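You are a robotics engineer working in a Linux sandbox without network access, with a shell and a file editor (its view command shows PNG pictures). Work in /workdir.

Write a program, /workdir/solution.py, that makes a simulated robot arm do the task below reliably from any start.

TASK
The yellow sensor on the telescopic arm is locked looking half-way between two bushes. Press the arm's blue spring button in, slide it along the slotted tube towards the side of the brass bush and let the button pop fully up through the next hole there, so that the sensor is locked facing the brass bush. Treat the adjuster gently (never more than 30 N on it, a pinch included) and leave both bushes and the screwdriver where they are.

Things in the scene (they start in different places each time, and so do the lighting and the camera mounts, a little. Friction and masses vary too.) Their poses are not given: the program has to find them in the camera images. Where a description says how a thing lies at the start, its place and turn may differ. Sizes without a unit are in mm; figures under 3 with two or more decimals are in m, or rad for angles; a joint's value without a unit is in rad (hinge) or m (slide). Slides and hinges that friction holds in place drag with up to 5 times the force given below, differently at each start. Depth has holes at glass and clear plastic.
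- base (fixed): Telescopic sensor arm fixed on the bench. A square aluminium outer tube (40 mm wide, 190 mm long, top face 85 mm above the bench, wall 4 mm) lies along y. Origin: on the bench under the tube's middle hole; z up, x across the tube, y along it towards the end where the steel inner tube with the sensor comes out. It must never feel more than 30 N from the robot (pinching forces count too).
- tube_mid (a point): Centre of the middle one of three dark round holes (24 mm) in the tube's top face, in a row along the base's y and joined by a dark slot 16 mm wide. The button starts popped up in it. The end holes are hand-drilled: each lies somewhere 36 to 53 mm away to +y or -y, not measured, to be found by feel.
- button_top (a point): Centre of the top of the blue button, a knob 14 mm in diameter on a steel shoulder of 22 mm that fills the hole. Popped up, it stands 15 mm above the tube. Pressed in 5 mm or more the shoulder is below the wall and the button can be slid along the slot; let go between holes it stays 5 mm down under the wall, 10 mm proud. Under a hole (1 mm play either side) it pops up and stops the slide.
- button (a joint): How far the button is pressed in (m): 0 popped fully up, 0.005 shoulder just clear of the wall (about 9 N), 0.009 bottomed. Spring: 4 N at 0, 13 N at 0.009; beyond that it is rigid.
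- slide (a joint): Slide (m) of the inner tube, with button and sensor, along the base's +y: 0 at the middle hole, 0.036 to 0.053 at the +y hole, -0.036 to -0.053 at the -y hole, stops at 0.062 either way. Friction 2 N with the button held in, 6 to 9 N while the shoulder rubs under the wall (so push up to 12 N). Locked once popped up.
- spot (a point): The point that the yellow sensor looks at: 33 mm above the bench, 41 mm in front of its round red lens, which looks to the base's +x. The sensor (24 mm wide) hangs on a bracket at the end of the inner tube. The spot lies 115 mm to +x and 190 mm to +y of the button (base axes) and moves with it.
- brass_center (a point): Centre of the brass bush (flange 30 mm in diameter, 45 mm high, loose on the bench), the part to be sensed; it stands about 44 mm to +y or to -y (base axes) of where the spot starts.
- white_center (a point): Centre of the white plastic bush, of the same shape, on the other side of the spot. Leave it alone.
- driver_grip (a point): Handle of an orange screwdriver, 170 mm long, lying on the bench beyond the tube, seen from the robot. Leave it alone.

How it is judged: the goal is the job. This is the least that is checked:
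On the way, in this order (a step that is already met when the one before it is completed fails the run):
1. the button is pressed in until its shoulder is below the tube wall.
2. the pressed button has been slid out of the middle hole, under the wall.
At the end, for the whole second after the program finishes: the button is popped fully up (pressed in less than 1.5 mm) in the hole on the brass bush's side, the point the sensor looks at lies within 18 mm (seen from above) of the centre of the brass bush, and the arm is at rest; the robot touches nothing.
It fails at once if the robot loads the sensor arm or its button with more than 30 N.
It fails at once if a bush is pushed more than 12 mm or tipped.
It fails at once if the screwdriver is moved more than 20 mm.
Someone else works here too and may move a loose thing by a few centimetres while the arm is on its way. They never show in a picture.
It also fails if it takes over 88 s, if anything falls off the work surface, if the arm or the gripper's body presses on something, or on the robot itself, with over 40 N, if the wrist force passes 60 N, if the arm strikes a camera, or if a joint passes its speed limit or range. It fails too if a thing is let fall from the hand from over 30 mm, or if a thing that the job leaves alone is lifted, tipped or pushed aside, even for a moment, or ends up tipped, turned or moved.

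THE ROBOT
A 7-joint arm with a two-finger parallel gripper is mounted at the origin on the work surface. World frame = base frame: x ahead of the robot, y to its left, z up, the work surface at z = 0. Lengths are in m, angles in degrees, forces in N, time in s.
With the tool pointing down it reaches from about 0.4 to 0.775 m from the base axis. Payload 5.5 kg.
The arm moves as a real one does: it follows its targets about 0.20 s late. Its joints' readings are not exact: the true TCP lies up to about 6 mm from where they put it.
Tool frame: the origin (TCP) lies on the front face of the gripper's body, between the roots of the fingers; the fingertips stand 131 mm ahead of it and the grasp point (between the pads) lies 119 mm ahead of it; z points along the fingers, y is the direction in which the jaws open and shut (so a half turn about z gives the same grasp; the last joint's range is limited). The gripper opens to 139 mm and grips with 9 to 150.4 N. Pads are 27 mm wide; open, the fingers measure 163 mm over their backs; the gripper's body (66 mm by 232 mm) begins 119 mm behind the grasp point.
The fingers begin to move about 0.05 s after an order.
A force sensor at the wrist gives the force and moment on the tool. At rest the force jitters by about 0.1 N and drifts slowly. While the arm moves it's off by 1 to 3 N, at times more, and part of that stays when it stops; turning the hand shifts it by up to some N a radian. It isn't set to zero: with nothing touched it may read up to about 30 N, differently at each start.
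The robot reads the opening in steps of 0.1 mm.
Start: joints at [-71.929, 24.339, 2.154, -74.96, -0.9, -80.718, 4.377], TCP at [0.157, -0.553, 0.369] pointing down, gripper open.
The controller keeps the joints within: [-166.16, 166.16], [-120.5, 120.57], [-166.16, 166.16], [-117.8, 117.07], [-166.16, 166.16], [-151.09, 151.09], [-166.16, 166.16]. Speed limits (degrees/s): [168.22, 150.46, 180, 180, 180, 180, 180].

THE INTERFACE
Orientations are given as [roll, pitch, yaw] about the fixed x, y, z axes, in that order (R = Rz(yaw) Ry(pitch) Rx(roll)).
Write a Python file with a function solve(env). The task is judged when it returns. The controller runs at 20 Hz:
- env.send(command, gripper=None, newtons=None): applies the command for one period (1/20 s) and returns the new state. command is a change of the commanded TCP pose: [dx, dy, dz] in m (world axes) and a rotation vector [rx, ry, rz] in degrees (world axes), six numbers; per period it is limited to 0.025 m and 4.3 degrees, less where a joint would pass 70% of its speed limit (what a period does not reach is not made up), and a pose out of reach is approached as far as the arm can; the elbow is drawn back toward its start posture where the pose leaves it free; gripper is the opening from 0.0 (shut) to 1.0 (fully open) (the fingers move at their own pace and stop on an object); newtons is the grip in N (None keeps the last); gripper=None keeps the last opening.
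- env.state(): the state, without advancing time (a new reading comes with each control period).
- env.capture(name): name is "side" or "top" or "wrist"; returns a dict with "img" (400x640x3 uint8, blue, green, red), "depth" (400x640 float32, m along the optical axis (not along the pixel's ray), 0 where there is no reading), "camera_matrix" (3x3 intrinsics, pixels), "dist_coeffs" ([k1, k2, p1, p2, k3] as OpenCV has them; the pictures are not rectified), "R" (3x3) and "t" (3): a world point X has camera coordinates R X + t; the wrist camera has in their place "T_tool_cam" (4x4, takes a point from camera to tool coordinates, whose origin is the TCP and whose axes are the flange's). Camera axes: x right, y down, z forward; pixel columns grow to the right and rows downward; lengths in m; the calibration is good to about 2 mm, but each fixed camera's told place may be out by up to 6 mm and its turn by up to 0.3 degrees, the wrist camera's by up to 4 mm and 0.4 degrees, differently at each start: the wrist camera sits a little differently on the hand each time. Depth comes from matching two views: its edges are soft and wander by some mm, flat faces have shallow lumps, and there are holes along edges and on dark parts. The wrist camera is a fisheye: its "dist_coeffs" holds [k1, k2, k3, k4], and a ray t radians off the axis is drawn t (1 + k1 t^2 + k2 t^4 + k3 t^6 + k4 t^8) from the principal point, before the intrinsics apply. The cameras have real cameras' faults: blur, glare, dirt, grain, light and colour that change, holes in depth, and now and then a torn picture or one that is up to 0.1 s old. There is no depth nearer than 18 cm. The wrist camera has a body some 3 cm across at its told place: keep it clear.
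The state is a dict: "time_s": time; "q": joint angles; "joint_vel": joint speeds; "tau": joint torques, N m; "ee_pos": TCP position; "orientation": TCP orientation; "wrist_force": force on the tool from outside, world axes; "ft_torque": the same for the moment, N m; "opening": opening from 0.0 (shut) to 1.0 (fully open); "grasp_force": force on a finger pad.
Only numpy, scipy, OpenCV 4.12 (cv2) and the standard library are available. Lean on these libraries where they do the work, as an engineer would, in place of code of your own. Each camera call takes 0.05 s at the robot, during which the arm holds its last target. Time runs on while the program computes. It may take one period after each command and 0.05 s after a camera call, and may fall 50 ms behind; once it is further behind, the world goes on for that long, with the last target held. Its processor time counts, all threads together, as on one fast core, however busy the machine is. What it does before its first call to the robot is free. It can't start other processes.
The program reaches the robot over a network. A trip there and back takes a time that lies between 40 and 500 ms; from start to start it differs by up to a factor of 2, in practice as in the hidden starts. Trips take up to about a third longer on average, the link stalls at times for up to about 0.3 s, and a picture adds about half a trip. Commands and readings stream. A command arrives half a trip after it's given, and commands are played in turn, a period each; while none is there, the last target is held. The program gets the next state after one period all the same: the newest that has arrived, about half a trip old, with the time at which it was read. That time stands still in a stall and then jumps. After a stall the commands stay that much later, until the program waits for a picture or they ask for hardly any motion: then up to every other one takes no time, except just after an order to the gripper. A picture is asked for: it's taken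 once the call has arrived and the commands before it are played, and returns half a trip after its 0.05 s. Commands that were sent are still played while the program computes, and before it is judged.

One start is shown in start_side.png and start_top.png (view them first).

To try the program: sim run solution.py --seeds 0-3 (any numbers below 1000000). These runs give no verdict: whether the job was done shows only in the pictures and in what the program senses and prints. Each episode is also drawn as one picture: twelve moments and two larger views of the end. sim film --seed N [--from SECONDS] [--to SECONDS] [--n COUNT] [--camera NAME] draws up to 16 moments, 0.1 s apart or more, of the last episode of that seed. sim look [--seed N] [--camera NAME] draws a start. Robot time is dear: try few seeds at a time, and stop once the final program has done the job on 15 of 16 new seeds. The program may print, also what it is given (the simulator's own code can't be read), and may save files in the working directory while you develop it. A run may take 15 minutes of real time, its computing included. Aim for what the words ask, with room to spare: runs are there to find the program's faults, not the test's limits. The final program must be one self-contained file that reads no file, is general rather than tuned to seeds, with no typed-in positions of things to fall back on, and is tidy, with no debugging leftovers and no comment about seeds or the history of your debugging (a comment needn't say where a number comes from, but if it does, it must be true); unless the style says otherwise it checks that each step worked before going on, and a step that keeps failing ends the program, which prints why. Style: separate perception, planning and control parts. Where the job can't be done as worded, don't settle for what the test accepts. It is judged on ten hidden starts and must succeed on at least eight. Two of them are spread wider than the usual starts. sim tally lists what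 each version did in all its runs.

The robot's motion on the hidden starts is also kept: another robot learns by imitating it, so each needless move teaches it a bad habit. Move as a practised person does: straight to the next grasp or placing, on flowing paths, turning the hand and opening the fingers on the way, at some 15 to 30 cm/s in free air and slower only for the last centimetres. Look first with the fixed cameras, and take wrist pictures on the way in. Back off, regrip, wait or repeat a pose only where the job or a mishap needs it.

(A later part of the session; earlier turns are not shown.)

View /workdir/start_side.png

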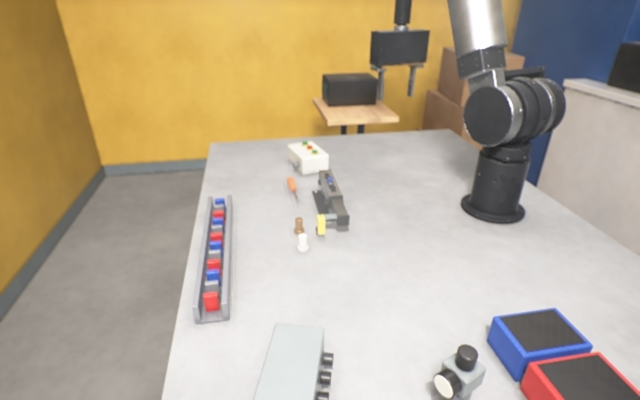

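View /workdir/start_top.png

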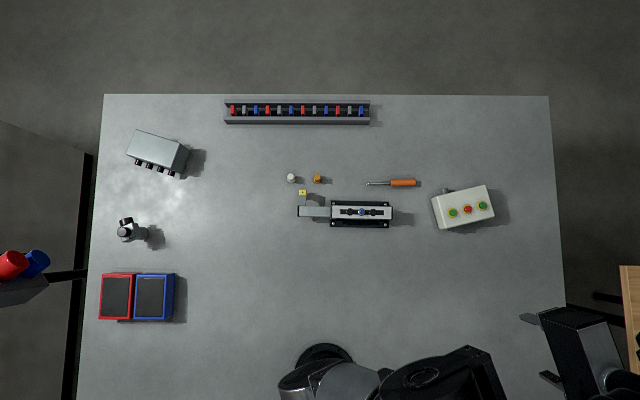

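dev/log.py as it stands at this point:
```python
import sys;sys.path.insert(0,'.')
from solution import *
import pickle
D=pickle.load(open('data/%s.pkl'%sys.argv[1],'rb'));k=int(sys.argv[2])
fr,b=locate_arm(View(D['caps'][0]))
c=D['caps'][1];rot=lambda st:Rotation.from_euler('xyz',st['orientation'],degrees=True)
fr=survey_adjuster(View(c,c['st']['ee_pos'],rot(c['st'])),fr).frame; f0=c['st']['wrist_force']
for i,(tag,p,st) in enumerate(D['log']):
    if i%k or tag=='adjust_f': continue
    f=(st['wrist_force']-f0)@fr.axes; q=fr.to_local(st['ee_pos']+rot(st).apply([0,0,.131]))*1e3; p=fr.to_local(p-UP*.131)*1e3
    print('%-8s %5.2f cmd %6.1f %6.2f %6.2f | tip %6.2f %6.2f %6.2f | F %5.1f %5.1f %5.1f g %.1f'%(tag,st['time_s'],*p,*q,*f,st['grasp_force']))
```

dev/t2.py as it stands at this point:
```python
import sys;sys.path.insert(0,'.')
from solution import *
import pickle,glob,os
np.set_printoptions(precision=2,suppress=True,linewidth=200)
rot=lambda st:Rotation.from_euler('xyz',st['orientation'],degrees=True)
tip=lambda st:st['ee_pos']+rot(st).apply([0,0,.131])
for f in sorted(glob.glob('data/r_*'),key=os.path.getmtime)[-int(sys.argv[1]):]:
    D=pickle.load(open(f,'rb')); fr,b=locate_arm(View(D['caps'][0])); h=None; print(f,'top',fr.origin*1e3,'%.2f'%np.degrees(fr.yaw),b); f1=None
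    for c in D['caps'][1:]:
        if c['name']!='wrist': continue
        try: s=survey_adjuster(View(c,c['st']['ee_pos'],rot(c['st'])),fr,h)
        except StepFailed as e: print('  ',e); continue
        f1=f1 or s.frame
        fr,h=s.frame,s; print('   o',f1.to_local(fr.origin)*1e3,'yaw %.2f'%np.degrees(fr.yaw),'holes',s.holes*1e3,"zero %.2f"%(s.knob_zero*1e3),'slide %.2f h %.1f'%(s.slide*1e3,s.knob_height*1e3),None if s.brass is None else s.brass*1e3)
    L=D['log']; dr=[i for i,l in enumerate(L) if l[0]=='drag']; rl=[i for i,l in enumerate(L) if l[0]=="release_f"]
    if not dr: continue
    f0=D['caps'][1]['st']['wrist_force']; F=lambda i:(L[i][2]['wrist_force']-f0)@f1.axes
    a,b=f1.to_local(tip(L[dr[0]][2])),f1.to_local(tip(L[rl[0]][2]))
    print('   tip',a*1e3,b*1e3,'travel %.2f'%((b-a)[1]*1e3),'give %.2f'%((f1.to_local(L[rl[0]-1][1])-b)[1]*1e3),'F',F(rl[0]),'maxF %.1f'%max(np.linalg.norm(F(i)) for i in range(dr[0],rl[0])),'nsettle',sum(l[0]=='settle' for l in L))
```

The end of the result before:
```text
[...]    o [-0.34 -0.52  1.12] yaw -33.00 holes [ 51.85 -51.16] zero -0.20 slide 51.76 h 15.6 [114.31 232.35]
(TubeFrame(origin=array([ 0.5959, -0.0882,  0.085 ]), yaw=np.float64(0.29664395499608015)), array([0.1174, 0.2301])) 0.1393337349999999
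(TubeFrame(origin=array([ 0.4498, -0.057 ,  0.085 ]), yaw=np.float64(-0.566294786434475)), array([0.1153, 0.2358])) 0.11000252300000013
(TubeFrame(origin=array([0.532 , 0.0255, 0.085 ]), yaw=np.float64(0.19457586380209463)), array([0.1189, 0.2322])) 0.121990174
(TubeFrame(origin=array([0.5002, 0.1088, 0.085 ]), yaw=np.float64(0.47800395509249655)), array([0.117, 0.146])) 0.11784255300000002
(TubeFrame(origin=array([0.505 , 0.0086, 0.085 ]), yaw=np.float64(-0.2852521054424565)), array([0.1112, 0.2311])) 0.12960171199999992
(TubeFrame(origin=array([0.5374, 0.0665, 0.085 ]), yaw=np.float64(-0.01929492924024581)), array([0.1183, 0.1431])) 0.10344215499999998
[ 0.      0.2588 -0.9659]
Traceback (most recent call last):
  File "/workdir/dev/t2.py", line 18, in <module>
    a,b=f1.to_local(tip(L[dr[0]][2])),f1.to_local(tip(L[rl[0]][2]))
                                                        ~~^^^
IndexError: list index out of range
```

```bash
cd /workdir; sed -i 's/l\[0\]=="release_f"/l[0].startswith("release")/' dev/t2.py; python3 dev/t2.py 9 | grep -v tip; cat solution.py dev/mu.py dev/wrap.py > dev/run_mu.py; sim run dev/run_mu.py --seeds 1,5;  python3 dev/t2.py 2
```

```text
data/r_1a3c3f.pkl top [449.81 -57.02  85.  ] -32.45 [0.12 0.24]
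   o [0. 0. 0.] yaw -32.96 holes [ 51.85 -51.16] zero -0.20 slide 0.00 h 15.1 [114.69 231.84]
   o [-0.34 -0.52  1.12] yaw -33.00 holes [ 51.85 -51.16] zero -0.20 slide 51.76 h 15.6 [114.31 232.35]
data/r_c9312a.pkl top [462.46 -29.7   85.  ] 24.72 [0.12 0.23]
   o [0. 0. 0.] yaw 24.13 holes [ 52.51 -38.72] zero -0.67 slide 0.00 h 15.6 [111.73 227.02]
   o [-0.35  0.35  1.6 ] yaw 24.13 holes [ 52.51 -38.72] zero -0.67 slide 52.07 h 15.4 [112.41 227.99]
   o [-0.    0.32  1.29] yaw 24.03 holes [ 52.51 -38.72] zero -0.67 slide 52.07 h 15.1 [111.61 227.25]
   o [0.08 0.33 1.41] yaw 24.02 holes [ 52.51 -38.72] zero -0.67 slide 52.16 h 15.0 [111.43 227.12]
   o [-0.08  0.3   1.08] yaw 24.07 holes [ 52.51 -38.72] zero -0.67 slide 52.23 h 15.3 [112.83 228.54]
data/r_9e8a0f.pkl top [595.93 -88.25  85.  ] 17.00 [0.12 0.23]
   o [0. 0. 0.] yaw 15.82 holes [ 37.19 -37.31] zero -0.36 slide 0.00 h 15.5 [116.7  228.61]
   o [-0.76 -0.67  0.88] yaw 15.75 holes [ 37.19 -37.31] zero -0.36 slide 0.95 h 15.8 [116.85 229.1 ]
   o [-1.1  -0.22  0.68] yaw 15.75 holes [ 37.19 -37.31] zero -0.36 slide 37.20 h 15.7 [116.72 229.12]
data/r_dd70e8.pkl top [531.95  25.46  85.  ] 11.15 [0.12 0.23]
   o [0. 0. 0.] yaw 10.93 holes [ 36.98 -50.28] zero -0.50 slide 0.00 h 15.5 [116.97 231.36]
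   o [-0.58 -0.27  0.59] yaw 10.95 holes [ 36.98 -50.28] zero -0.50 slide 0.99 h 15.3 [116.88 231.3 ]
   o [-1.02  0.06  0.37] yaw 10.97 holes [ 36.98 -50.28] zero -0.50 slide 37.34 h 15.7 [116.47 231.6 ]
data/r_46a832.pkl top [505.02   8.55  85.  ] -16.34 [0.11 0.23]
   o [0. 0. 0.] yaw -16.24 holes [ 49.97 -52.61] zero -1.11 slide 0.00 h 15.4 [111.71 228.12]
   o [-0.22 -0.99  0.91] yaw -16.31 holes [ 49.97 -52.61] zero -1.11 slide 0.15 h 15.4 [111.69 228.24]
   o [-0.56 -0.72  1.54] yaw -16.26 holes [ 49.97 -52.61] zero -1.11 slide 50.17 h 15.5 [111.72 227.96]
data/r_c263cf.pkl top [537.35  66.51  85.  ] -1.11 [0.12 0.14]
   o [0. 0. 0.] yaw -1.66 holes [ 52.66 -36.26] zero -0.52 slide 0.00 h 15.3 [116.16 141.27]
   o [-0.37 -1.12  1.08] yaw -1.75 holes [ 52.66 -36.26] zero -0.52 slide 0.73 h 15.8 [116.65 140.43]
   o [-0.86 -1.54  0.21] yaw -1.73 holes [ 52.66 -36.26] zero -0.52 slide -35.11 h 15.3 [116.19 140.08]
seed 1: ran (22.42 s, 0.16 s of it while the program computed)
  peaks (forces smoothed over 0.04 s; joint_speed as a share of its limit): {'wrist_N': 13.54, 'joint_speed': 0.28}
  printed:
    MU [(3.2, 5.6, 0.7, 2.8), (4.4, 5.8, 1.1, 2.9), (4.5, 5.7, 1.6, 2.8), (4.7, 5.6, 2.4, 2.8), (4.8, 5.9, 3.1, 2.8), (5.1, 5.9, 3.8, 2.9), (6.6, 5.7, 4.2, 3.5), (6.4, 5.7, 4.7, 3.5), (8.0, 6.0, 5.1, 4.2), (8.4, 6.3, 5.1, 4.2)]
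    Locked at -37.3 mm; the spot is 10 mm from the brass bush.
    saved r_3657e3
seed 5: ran (35.86 s, 0.19 s of it while the program computed)
  peaks (forces smoothed over 0.04 s; joint_speed as a share of its limit): {'wrist_N': 15.59, 'joint_speed': 0.2}
  printed:
    Not locked: the button did not go in.
    MU [(2.7, 6.6, 0.6, 3.2), (3.1, 6.5, 0.7, 3.2), (4.1, 6.4, 0.7, 3.1), (4.5, 6.2, 1.1, 3.2), (5.5, 6.5, 1.7, 3.6), (6.7, 6.9, 1.9, 3.9), (8.6, 7.3, 2.3, 4.6), (9.7, 7.0, 2.7, 5.8), (11.5, 8.1, 2.8, 6.7), (12.1, 8.3, 2.9, 6.9)]
    Locked at -36.5 mm; the spot is 13 mm from the brass bush.
    saved r_b1e12d
seed 1 drawn, picture: /workdir/pics/film_15_1.png
seed 5 drawn, picture: /workdir/pics/film_15_5.png
2 run
data/r_3657e3.pkl top [500.22 108.75  85.  ] 27.39 [0.12 0.15]
   o [0. 0. 0.] yaw 27.14 holes [ 37.16 -36.72] zero 0.40 slide 0.00 h 15.3 [115.21 143.74]
   o [-0.09  0.85  1.53] yaw 27.25 holes [ 37.16 -36.72] zero 0.40 slide -0.85 h 15.1 [115.68 143.66]
   o [-0.12 -0.23  1.57] yaw 27.23 holes [ 37.16 -36.72] zero 0.40 slide -37.26 h 15.4 [115.76 142.58]
   tip [0.1  5.59 6.75] [  0.04 -31.06   5.58] travel -36.64 give 32.65 F [-0.12  6.69 12.22] maxF 14.1 nsettle 23
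data/r_b1e12d.pkl top [537.35  66.51  85.  ] -1.11 [0.12 0.14]
   o [0. 0. 0.] yaw -1.68 holes [ 52.68 -36.25] zero -0.54 slide 0.00 h 15.5 [115.99 141.46]
   o [-1.3   0.41  0.27] yaw -1.55 holes [ 52.68 -36.25] zero -0.54 slide -0.30 h 15.1 [116.2  141.12]
   o [-0.97  0.33  0.45] yaw -1.58 holes [ 52.68 -36.25] zero -0.54 slide -1.12 h 15.3 [116.31 141.59]
   o [-0.9  -0.2   0.27] yaw -1.56 holes [ 52.68 -36.25] zero -0.54 slide -36.53 h 15.5 [115.95 140.97]
Traceback (most recent call last):
  File "/workdir/dev/t2.py", line 19, in <module>
    print('   tip',a*1e3,b*1e3,'travel %.2f'%((b-a)[1]*1e3),'give %.2f'%((f1.to_local(L[rl[0]-1][1])-b)[1]*1e3),'F',F(rl[0]),'maxF %.1f'%max(np.linalg.norm(F(i)) for i in range(dr[0],rl[0])),'nsettle',sum(l[0]=='settle' for l in L))
                                                                                                                                         ~~~^^^^^^^^^^^^^^^^^^^^^^^^^^^^^^^^^^^^^^^^^^^^^^^^^^
ValueError: max() iterable argument is empty
```

```bash
cd /workdir; python3 dev/log.py r_b1e12d 2 | head -48;echo;  python3 dev/log.py r_3657e3 2 | tail -80
```

```text
inspect   4.09 cmd  -27.1   0.74  72.63 | tip -14.54 -81.26  81.91 | F   0.2   0.4   0.0 g 0.0
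inspect   4.22 cmd  -27.1   0.74  72.63 | tip -17.33 -52.95  78.93 | F   0.8  -0.4   0.3 g 0.0
inspect   4.31 cmd  -27.1   0.74  72.63 | tip -20.25 -32.92  76.85 | F  -0.4   0.5   0.5 g 0.0
press_f   5.17 cmd  -26.6   1.32  72.09 | tip -27.21   0.50  72.60 | F   0.1  -0.2   0.1 g 0.0
press_f   5.24 cmd  -23.1   5.00  68.53 | tip -27.17   0.48  72.65 | F   0.0  -0.4   0.1 g 0.0
press_f   5.38 cmd  -16.3  12.47  60.59 | tip -27.15   0.51  72.70 | F   0.1  -0.2   0.1 g 0.0
press_f   5.47 cmd   -8.9  21.41  49.50 | tip -27.16   0.56  72.69 | F   0.1  -0.4   0.1 g 0.0
press_f   5.58 cmd   -3.4  29.90  36.90 | tip -27.16   0.62  72.70 | F   0.2  -0.2  -0.0 g 0.0
press_f   5.70 cmd   -0.6  36.44  25.42 | tip -27.05   0.57  72.75 | F   0.2  -0.6  -0.1 g 0.0
press_f   5.79 cmd   -0.0  39.80  18.82 | tip -26.36   0.59  72.49 | F  -0.5  -0.9   0.4 g 0.0
press_f   5.88 cmd   -0.0  40.91  16.54 | tip -23.91   0.08  71.12 | F  -1.1  -1.5   1.2 g 0.0
press     5.99 cmd   -0.0  40.91  15.04 | tip -17.78   1.17  64.98 | F  -0.4  -1.1   1.4 g 0.0
press     6.10 cmd   -0.0  40.91  13.54 | tip -10.81   3.79  54.81 | F  -0.3  -0.1   0.6 g 0.0
press     6.21 cmd   -0.0  40.91  12.04 | tip  -5.60   6.29  42.23 | F   0.3  -0.1  -0.2 g 0.0
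press     6.29 cmd   -0.0  40.91  10.54 | tip  -3.32   8.02  32.76 | F  -0.2   0.5  -1.1 g 0.0
press     6.40 cmd   -0.0  40.91   9.24 | tip  -2.16   9.46  23.82 | F  -0.0   1.0  -1.6 g 0.0
press     6.50 cmd   -0.0  40.91   9.24 | tip  -1.49   9.12  20.56 | F   0.6   0.6  -0.9 g 0.0
press     6.58 cmd   -0.0  40.91   8.52 | tip  -0.97   7.74  20.34 | F   0.1   0.0  -0.0 g 0.0
press     6.66 cmd   -0.0  40.91   8.52 | tip  -0.41   6.63  20.32 | F   0.4  -0.4   0.2 g 0.0
press     6.76 cmd   -0.0  40.91   8.26 | tip   0.58   5.77  19.42 | F   0.2  -0.8   0.2 g 0.0
press     6.83 cmd   -0.0  40.91   7.37 | tip   0.52   5.81  18.12 | F  -0.1  -0.4  -0.2 g 0.0
press     7.00 cmd   -0.0  40.91   5.87 | tip   0.28   6.10  15.04 | F   0.3  -0.3   4.2 g 1.6
press     7.08 cmd   -0.0  40.91   4.37 | tip   0.27   6.26  14.43 | F   0.2  -1.1   4.5 g 2.6
press     7.16 cmd   -0.0  40.91   4.26 | tip   0.25   6.28  14.06 | F   0.2  -1.5   5.2 g 2.8
press     7.28 cmd   -0.0  40.91   4.26 | tip   0.26   6.29  13.66 | F   0.2  -1.9   5.4 g 2.9
press     7.40 cmd   -0.0  40.91   4.26 | tip   0.29   6.29  13.48 | F   0.1  -1.7   6.0 g 3.1
press     7.47 cmd   -0.0  40.91   4.26 | tip   0.29   6.28  13.18 | F  -0.0  -1.6   6.1 g 3.2
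press     7.60 cmd   -0.0  40.91   4.26 | tip   0.32   6.28  12.02 | F  -0.2  -1.4   7.0 g 3.8
press     7.69 cmd   -0.0  40.91   4.26 | tip   0.33   6.27  10.90 | F  -0.5  -1.2   8.2 g 4.3
press     7.79 cmd   -0.0  40.91   4.26 | tip   0.34   6.26   9.97 | F  -0.4  -1.0   9.4 g 4.8
press     7.91 cmd   -0.0  40.91   4.26 | tip   0.35   6.27   9.61 | F  -0.5  -1.1   9.5 g 4.9
press     7.97 cmd   -0.0  40.91   4.26 | tip   0.36   6.26   9.56 | F  -0.4  -1.0   9.8 g 5.0
press     8.09 cmd   -0.0  40.91   4.26 | tip   0.36   6.27   9.55 | F  -0.4  -1.0   9.7 g 5.0
press     8.19 cmd   -0.0  40.91   4.26 | tip   0.37   6.26   9.54 | F  -0.6  -1.0   9.6 g 5.0
press     8.30 cmd   -0.0  40.91   4.26 | tip   0.36   6.27   9.53 | F  -0.6  -1.0   9.8 g 5.0
press     8.40 cmd   -0.0  40.91   4.26 | tip   0.37   6.27   9.53 | F  -0.6  -0.9   9.6 g 5.0
press     8.47 cmd   -0.0  40.91   4.26 | tip   0.36   6.27   9.53 | F  -0.6  -0.8   9.8 g 5.0
press     8.60 cmd   -0.0  40.91   4.26 | tip   0.37   6.28   9.53 | F  -0.7  -0.7   9.6 g 5.0
press     8.71 cmd   -0.0  40.91   4.26 | tip   0.37   6.26   9.53 | F  -0.6  -0.8   9.7 g 5.0
press     8.80 cmd   -0.0  40.91   4.26 | tip   0.37   6.28   9.53 | F  -0.5  -0.9   9.6 g 5.0
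press     8.91 cmd   -0.0  40.91   4.26 | tip   0.37   6.27   9.53 | F  -0.8  -0.9   9.6 g 5.0
press     9.00 cmd   -0.0  40.91   4.26 | tip   0.38   6.26   9.54 | F  -0.5  -0.9   9.6 g 5.0
press     9.10 cmd   -0.0  40.91   4.26 | tip   0.37   6.27   9.53 | F  -0.8  -1.0   9.7 g 5.0
press     9.20 cmd   -0.0  40.91   4.26 | tip   0.38   6.27   9.54 | F  -0.5  -0.9   9.6 g 5.0
press     9.30 cmd   -0.0  40.91   4.26 | tip   0.37   6.29   9.53 | F  -0.6  -0.9   9.8 g 5.0
press     9.40 cmd   -0.0  40.91   4.26 | tip   0.38   6.28   9.54 | F  -0.5  -0.9   9.7 g 5.0
press     9.49 cmd   -0.0  40.91   4.26 | tip   0.37   6.28   9.53 | F  -0.6  -0.8  10.0 g 5.0
press     9.60 cmd   -0.0  40.91   4.26 | tip   0.38   6.28   9.53 | F  -0.4  -1.0   9.8 g 5.0

press_f  11.88 cmd   -8.4  17.10  48.82 | tip   0.18   0.03  24.28 | F   0.1   0.0  -0.2 g 0.0
press_f  11.99 cmd  -12.2  11.42  57.85 | tip   0.15   0.19  24.48 | F   0.1  -1.1  -0.0 g 0.0
press_f  12.09 cmd  -16.0   5.76  66.50 | tip  -0.70   0.97  24.72 | F   0.5   0.3  -0.9 g 0.0
press_f  12.17 cmd  -18.9   1.53  72.78 | tip  -1.97   1.37  26.55 | F   0.5   1.0  -1.5 g 0.0
press_f  12.24 cmd  -20.0   0.05  74.93 | tip  -3.35   1.37  30.83 | F   0.4   0.9  -0.3 g 0.0
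inspect  12.36 cmd  -20.0  -0.00  75.00 | tip  -6.22   0.47  40.43 | F   0.4   0.2  -0.1 g 0.0
inspect  12.43 cmd  -20.0  -0.00  75.00 | tip  -8.58  -0.10  47.03 | F  -0.1  -0.4   0.6 g 0.0
inspect  12.58 cmd  -20.0  -0.00  75.00 | tip -13.94  -0.73  59.70 | F   0.6   0.4   0.1 g 0.0
press_f  13.18 cmd  -19.9   0.07  74.93 | tip -20.04   0.78  74.57 | F   0.2   0.0   0.2 g 0.0
press_f  13.30 cmd  -18.3   2.17  72.71 | tip -20.03   0.54  74.82 | F   0.2   0.2   0.3 g 0.0
press_f  13.38 cmd  -13.7   8.60  65.48 | tip -20.05   0.35  74.91 | F   0.3   0.1   0.2 g 0.0
press_f  13.51 cmd   -7.5  18.19  53.28 | tip -20.08   0.14  74.96 | F   0.2   0.1   0.5 g 0.0
press_f  13.61 cmd   -2.7  27.75  39.01 | tip -20.08   0.08  74.97 | F   0.4  -0.1   0.2 g 0.0
press_f  13.69 cmd   -0.5  35.06  26.29 | tip -20.03  -0.01  75.01 | F  -0.3  -0.1   0.3 g 0.0
press_f  13.82 cmd   -0.0  38.82  19.05 | tip -17.30   0.06  73.46 | F   0.3  -0.0   0.1 g 0.0
press_f  13.92 cmd    0.0  40.06  16.54 | tip -14.88  -0.05  69.77 | F  -0.5  -0.7   1.3 g 0.0
press    13.99 cmd    0.0  40.06  15.04 | tip -11.82   0.12  64.12 | F   0.3  -1.3   1.4 g 0.0
press    14.08 cmd    0.0  40.06  13.54 | tip  -7.56   1.90  54.32 | F   0.8  -0.5   1.0 g 0.0
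press    14.21 cmd    0.0  40.06  12.04 | tip  -3.20   5.47  39.06 | F   0.4   0.5   0.3 g 0.0
press    14.30 cmd    0.0  40.06  10.54 | tip  -1.68   7.76  29.83 | F   0.3   0.9  -0.9 g 0.0
press    14.41 cmd    0.0  40.06   9.24 | tip  -0.74   8.94  23.52 | F   0.1   1.4  -0.6 g 0.0
press    14.53 cmd    0.0  40.06   9.24 | tip   0.06   7.90  21.00 | F   0.0   0.9  -0.2 g 0.0
press    14.62 cmd    0.0  40.06   8.67 | tip   0.25   6.31  19.85 | F   0.4   0.3   0.2 g 0.0
press    14.66 cmd    0.0  40.06   7.87 | tip   0.23   5.94  19.39 | F   0.2   0.2   0.2 g 0.0
press    14.81 cmd    0.0  40.06   6.88 | tip   0.03   5.39  16.79 | F   0.2  -0.0  -0.0 g 0.0
press    14.93 cmd    0.0  40.06   5.38 | tip  -0.14   5.51  14.88 | F  -0.1   0.3   0.2 g 0.0
press    14.99 cmd    0.0  40.06   3.88 | tip  -0.15   5.56  14.30 | F   0.1   0.3   0.2 g 0.0
press    15.11 cmd    0.0  40.06   2.38 | tip   0.00   5.57  13.86 | F  -0.9   0.2   2.6 g 1.3
press    15.20 cmd    0.0  40.06   1.93 | tip   0.02   5.60  13.39 | F  -1.1  -0.0   4.2 g 2.0
press    15.31 cmd    0.0  40.06   1.64 | tip   0.04   5.65  12.50 | F  -1.2  -0.2   5.0 g 2.5
press    15.43 cmd    0.0  40.06   1.61 | tip   0.04   5.64  11.02 | F  -1.1  -0.6   6.9 g 3.2
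press    15.48 cmd    0.0  40.06   1.61 | tip   0.06   5.63  10.21 | F  -1.3  -0.4   7.5 g 3.6
press    15.62 cmd    0.0  40.06   1.61 | tip   0.08   5.60   8.29 | F  -1.6   0.2   8.9 g 4.5
press    15.72 cmd    0.0  40.06   1.47 | tip   0.08   5.60   7.44 | F  -1.5   0.5   9.8 g 4.9
press    15.82 cmd    0.0  40.06   1.27 | tip   0.12   5.59   6.96 | F  -1.7   0.6  10.2 g 5.2
drag     15.91 cmd   -0.0  40.04   1.24 | tip   0.10   5.59   6.75 | F  -1.8   1.0  10.4 g 5.3
drag     15.96 cmd   -0.0  39.38   1.24 | tip   0.12   5.60   6.69 | F  -2.0   0.9  10.8 g 5.3
drag     16.12 cmd    0.0  37.33   1.24 | tip   0.07   5.60   6.55 | F  -1.4   0.8  10.8 g 5.4
drag     16.22 cmd    0.0  34.16   1.24 | tip   0.06   5.60   6.44 | F  -1.2   0.5  11.0 g 5.4
drag     16.32 cmd    0.0  30.79   1.24 | tip   0.04   5.60   6.28 | F  -0.7   0.9  11.3 g 5.5
drag     16.40 cmd   -0.0  27.42   1.24 | tip   0.02   5.60   6.17 | F  -0.6   0.7  11.2 g 5.5
drag     16.52 cmd   -0.0  24.04   1.24 | tip   0.00   5.49   6.01 | F  -0.5   2.2  11.3 g 5.6
drag     16.62 cmd    0.0  20.60   1.24 | tip   0.01   5.28   5.78 | F  -0.4   5.4  11.7 g 5.8
drag     16.69 cmd   -0.0  17.01   1.24 | tip   0.06   4.58   5.56 | F  -1.1   7.1  12.1 g 5.9
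drag     16.82 cmd   -0.0  13.38   1.24 | tip   0.05   1.12   5.53 | F  -1.2   7.0  11.8 g 5.9
drag     16.91 cmd    0.0   9.77   1.24 | tip   0.06  -1.94   5.55 | F  -0.8   6.6  11.6 g 5.9
drag     17.02 cmd   -0.0   6.22   1.24 | tip   0.06  -5.57   5.55 | F  -0.8   6.7  12.0 g 5.9
drag     17.08 cmd   -0.0   3.33   1.24 | tip   0.06  -7.84   5.54 | F  -0.9   6.6  11.7 g 5.9
drag     17.23 cmd   -0.0   1.88   1.24 | tip   0.07 -12.79   5.55 | F  -0.7   7.2  11.5 g 5.9
drag     17.32 cmd   -0.0   1.60   1.24 | tip   0.08 -16.07   5.55 | F  -0.7   6.6  11.6 g 5.9
settle   17.36 cmd   -0.0   1.60   1.24 | tip   0.07 -17.57   5.54 | F  -0.6   6.4  11.5 g 5.9
settle   17.52 cmd   -0.0   1.60   1.24 | tip   0.08 -23.24   5.54 | F  -0.5   6.5  11.7 g 5.9
settle   17.62 cmd   -0.0   1.60   1.24 | tip   0.07 -26.74   5.55 | F  -0.7   6.8  12.0 g 5.9
settle   17.70 cmd   -0.0   1.60   1.24 | tip   0.07 -28.52   5.55 | F  -0.2   6.7  11.6 g 5.9
settle   17.82 cmd   -0.0   1.60   1.24 | tip   0.06 -29.98   5.54 | F  -0.4   6.7  11.7 g 5.9
settle   17.92 cmd   -0.0   1.60   1.24 | tip   0.07 -30.34   5.54 | F  -0.1   6.7  12.0 g 5.9
settle   18.00 cmd   -0.0   1.60   1.24 | tip   0.08 -30.44   5.55 | F  -0.4   7.0  12.2 g 5.9
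settle   18.11 cmd   -0.0   1.60   1.24 | tip   0.08 -30.60   5.56 | F  -0.2   6.8  12.1 g 5.9
settle   18.22 cmd   -0.0   1.60   1.24 | tip   0.07 -30.74   5.57 | F  -0.2   6.8  12.3 g 5.9
settle   18.32 cmd   -0.0   1.60   1.24 | tip   0.07 -30.86   5.58 | F  -0.3   6.7  12.0 g 5.9
settle   18.42 cmd   -0.0   1.60   1.24 | tip   0.04 -30.96   5.57 | F  -0.4   6.8  12.1 g 5.9
release_f 18.52 cmd   -0.0   1.70   1.26 | tip   0.04 -31.06   5.58 | F  -0.1   6.7  12.2 g 5.9
release_f 18.59 cmd   -0.0   2.33   2.31 | tip   0.04 -31.13   5.59 | F  -0.1   6.8  12.0 g 5.9
release_f 18.71 cmd   -0.0   2.59   3.67 | tip   0.05 -31.24   5.60 | F  -0.1   6.5  12.0 g 5.9
release_f 18.82 cmd   -0.0   2.73   5.04 | tip   0.04 -31.34   5.61 | F   0.0   6.6  11.9 g 5.9
release_f 18.91 cmd   -0.0   2.82   6.41 | tip   0.03 -31.42   5.61 | F   0.2   6.3  11.8 g 5.9
release_f 18.97 cmd   -0.0   2.87   7.79 | tip   0.04 -31.43   5.62 | F   0.1   6.3  12.0 g 5.9
release_f 19.12 cmd   -0.0   2.90   9.17 | tip   0.14 -31.29   5.87 | F  -1.8   4.3  11.4 g 5.8
release_f 19.21 cmd   -0.0   2.90  10.54 | tip   0.09 -31.21   6.27 | F  -0.7   3.4  11.0 g 5.6
release_f 19.32 cmd   -0.0   1.80  12.98 | tip   0.04 -31.17   7.33 | F   0.0   2.3   9.9 g 5.0
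release_f 19.42 cmd   -0.4  -1.58  20.03 | tip   0.03 -31.13   8.68 | F   0.0   1.8   8.5 g 4.4
release_f 19.50 cmd   -2.1  -8.22  32.52 | tip   0.00 -31.11   9.82 | F  -0.0   1.5   7.8 g 3.8
release_f 19.62 cmd   -6.0 -17.02  46.78 | tip  -0.02 -31.07  11.47 | F   0.2   0.9   6.0 g 3.0
release_f 19.72 cmd  -11.4 -26.53  59.96 | tip  -0.07 -30.93  12.72 | F   0.4  -0.3   4.6 g 2.4
release_f 19.79 cmd  -16.7 -34.62  69.79 | tip  -0.26 -30.82  14.12 | F   2.0  -1.8   1.1 g 0.3
release_f 19.91 cmd  -19.5 -38.68  74.31 | tip  -1.55 -29.31  18.29 | F   0.4   1.0  -1.1 g 0.0
release_f 20.00 cmd  -20.0 -39.31  75.00 | tip  -2.38 -29.39  25.59 | F   0.4   1.2  -1.0 g 0.0
inspect  20.12 cmd  -20.0 -39.31  75.00 | tip  -5.57 -31.70  40.03 | F   0.3   1.2   0.2 g 0.0
inspect  20.22 cmd  -20.0 -39.31  75.00 | tip  -9.47 -34.53  51.59 | F   0.2   0.9   0.5 g 0.0
inspect  20.32 cmd  -20.0 -39.31  75.00 | tip -14.18 -38.09  62.59 | F  -0.2  -0.6   0.6 g 0.0
Traceback (most recent call last):
  File "/workdir/dev/log.py", line 11, in <module>
    print('%-8s %5.2f cmd %6.1f %6.2f %6.2f | tip %6.2f %6.2f %6.2f | F %5.1f %5.1f %5.1f g %.1f'%(tag,st['time_s'],*p,*q,*f,st['grasp_force']))
    ~~~~~^^^^^^^^^^^^^^^^^^^^^^^^^^^^^^^^^^^^^^^^^^^^^^^^^^^^^^^^^^^^^^^^^^^^^^^^^^^^^^^^^^^^^^^^^^^^^^^^^^^^^^^^^^^^^^^^^^^^^^^^^^^^^^^^^^^^^^^
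BrokenPipeError: [Errno 32] Broken pipe
```

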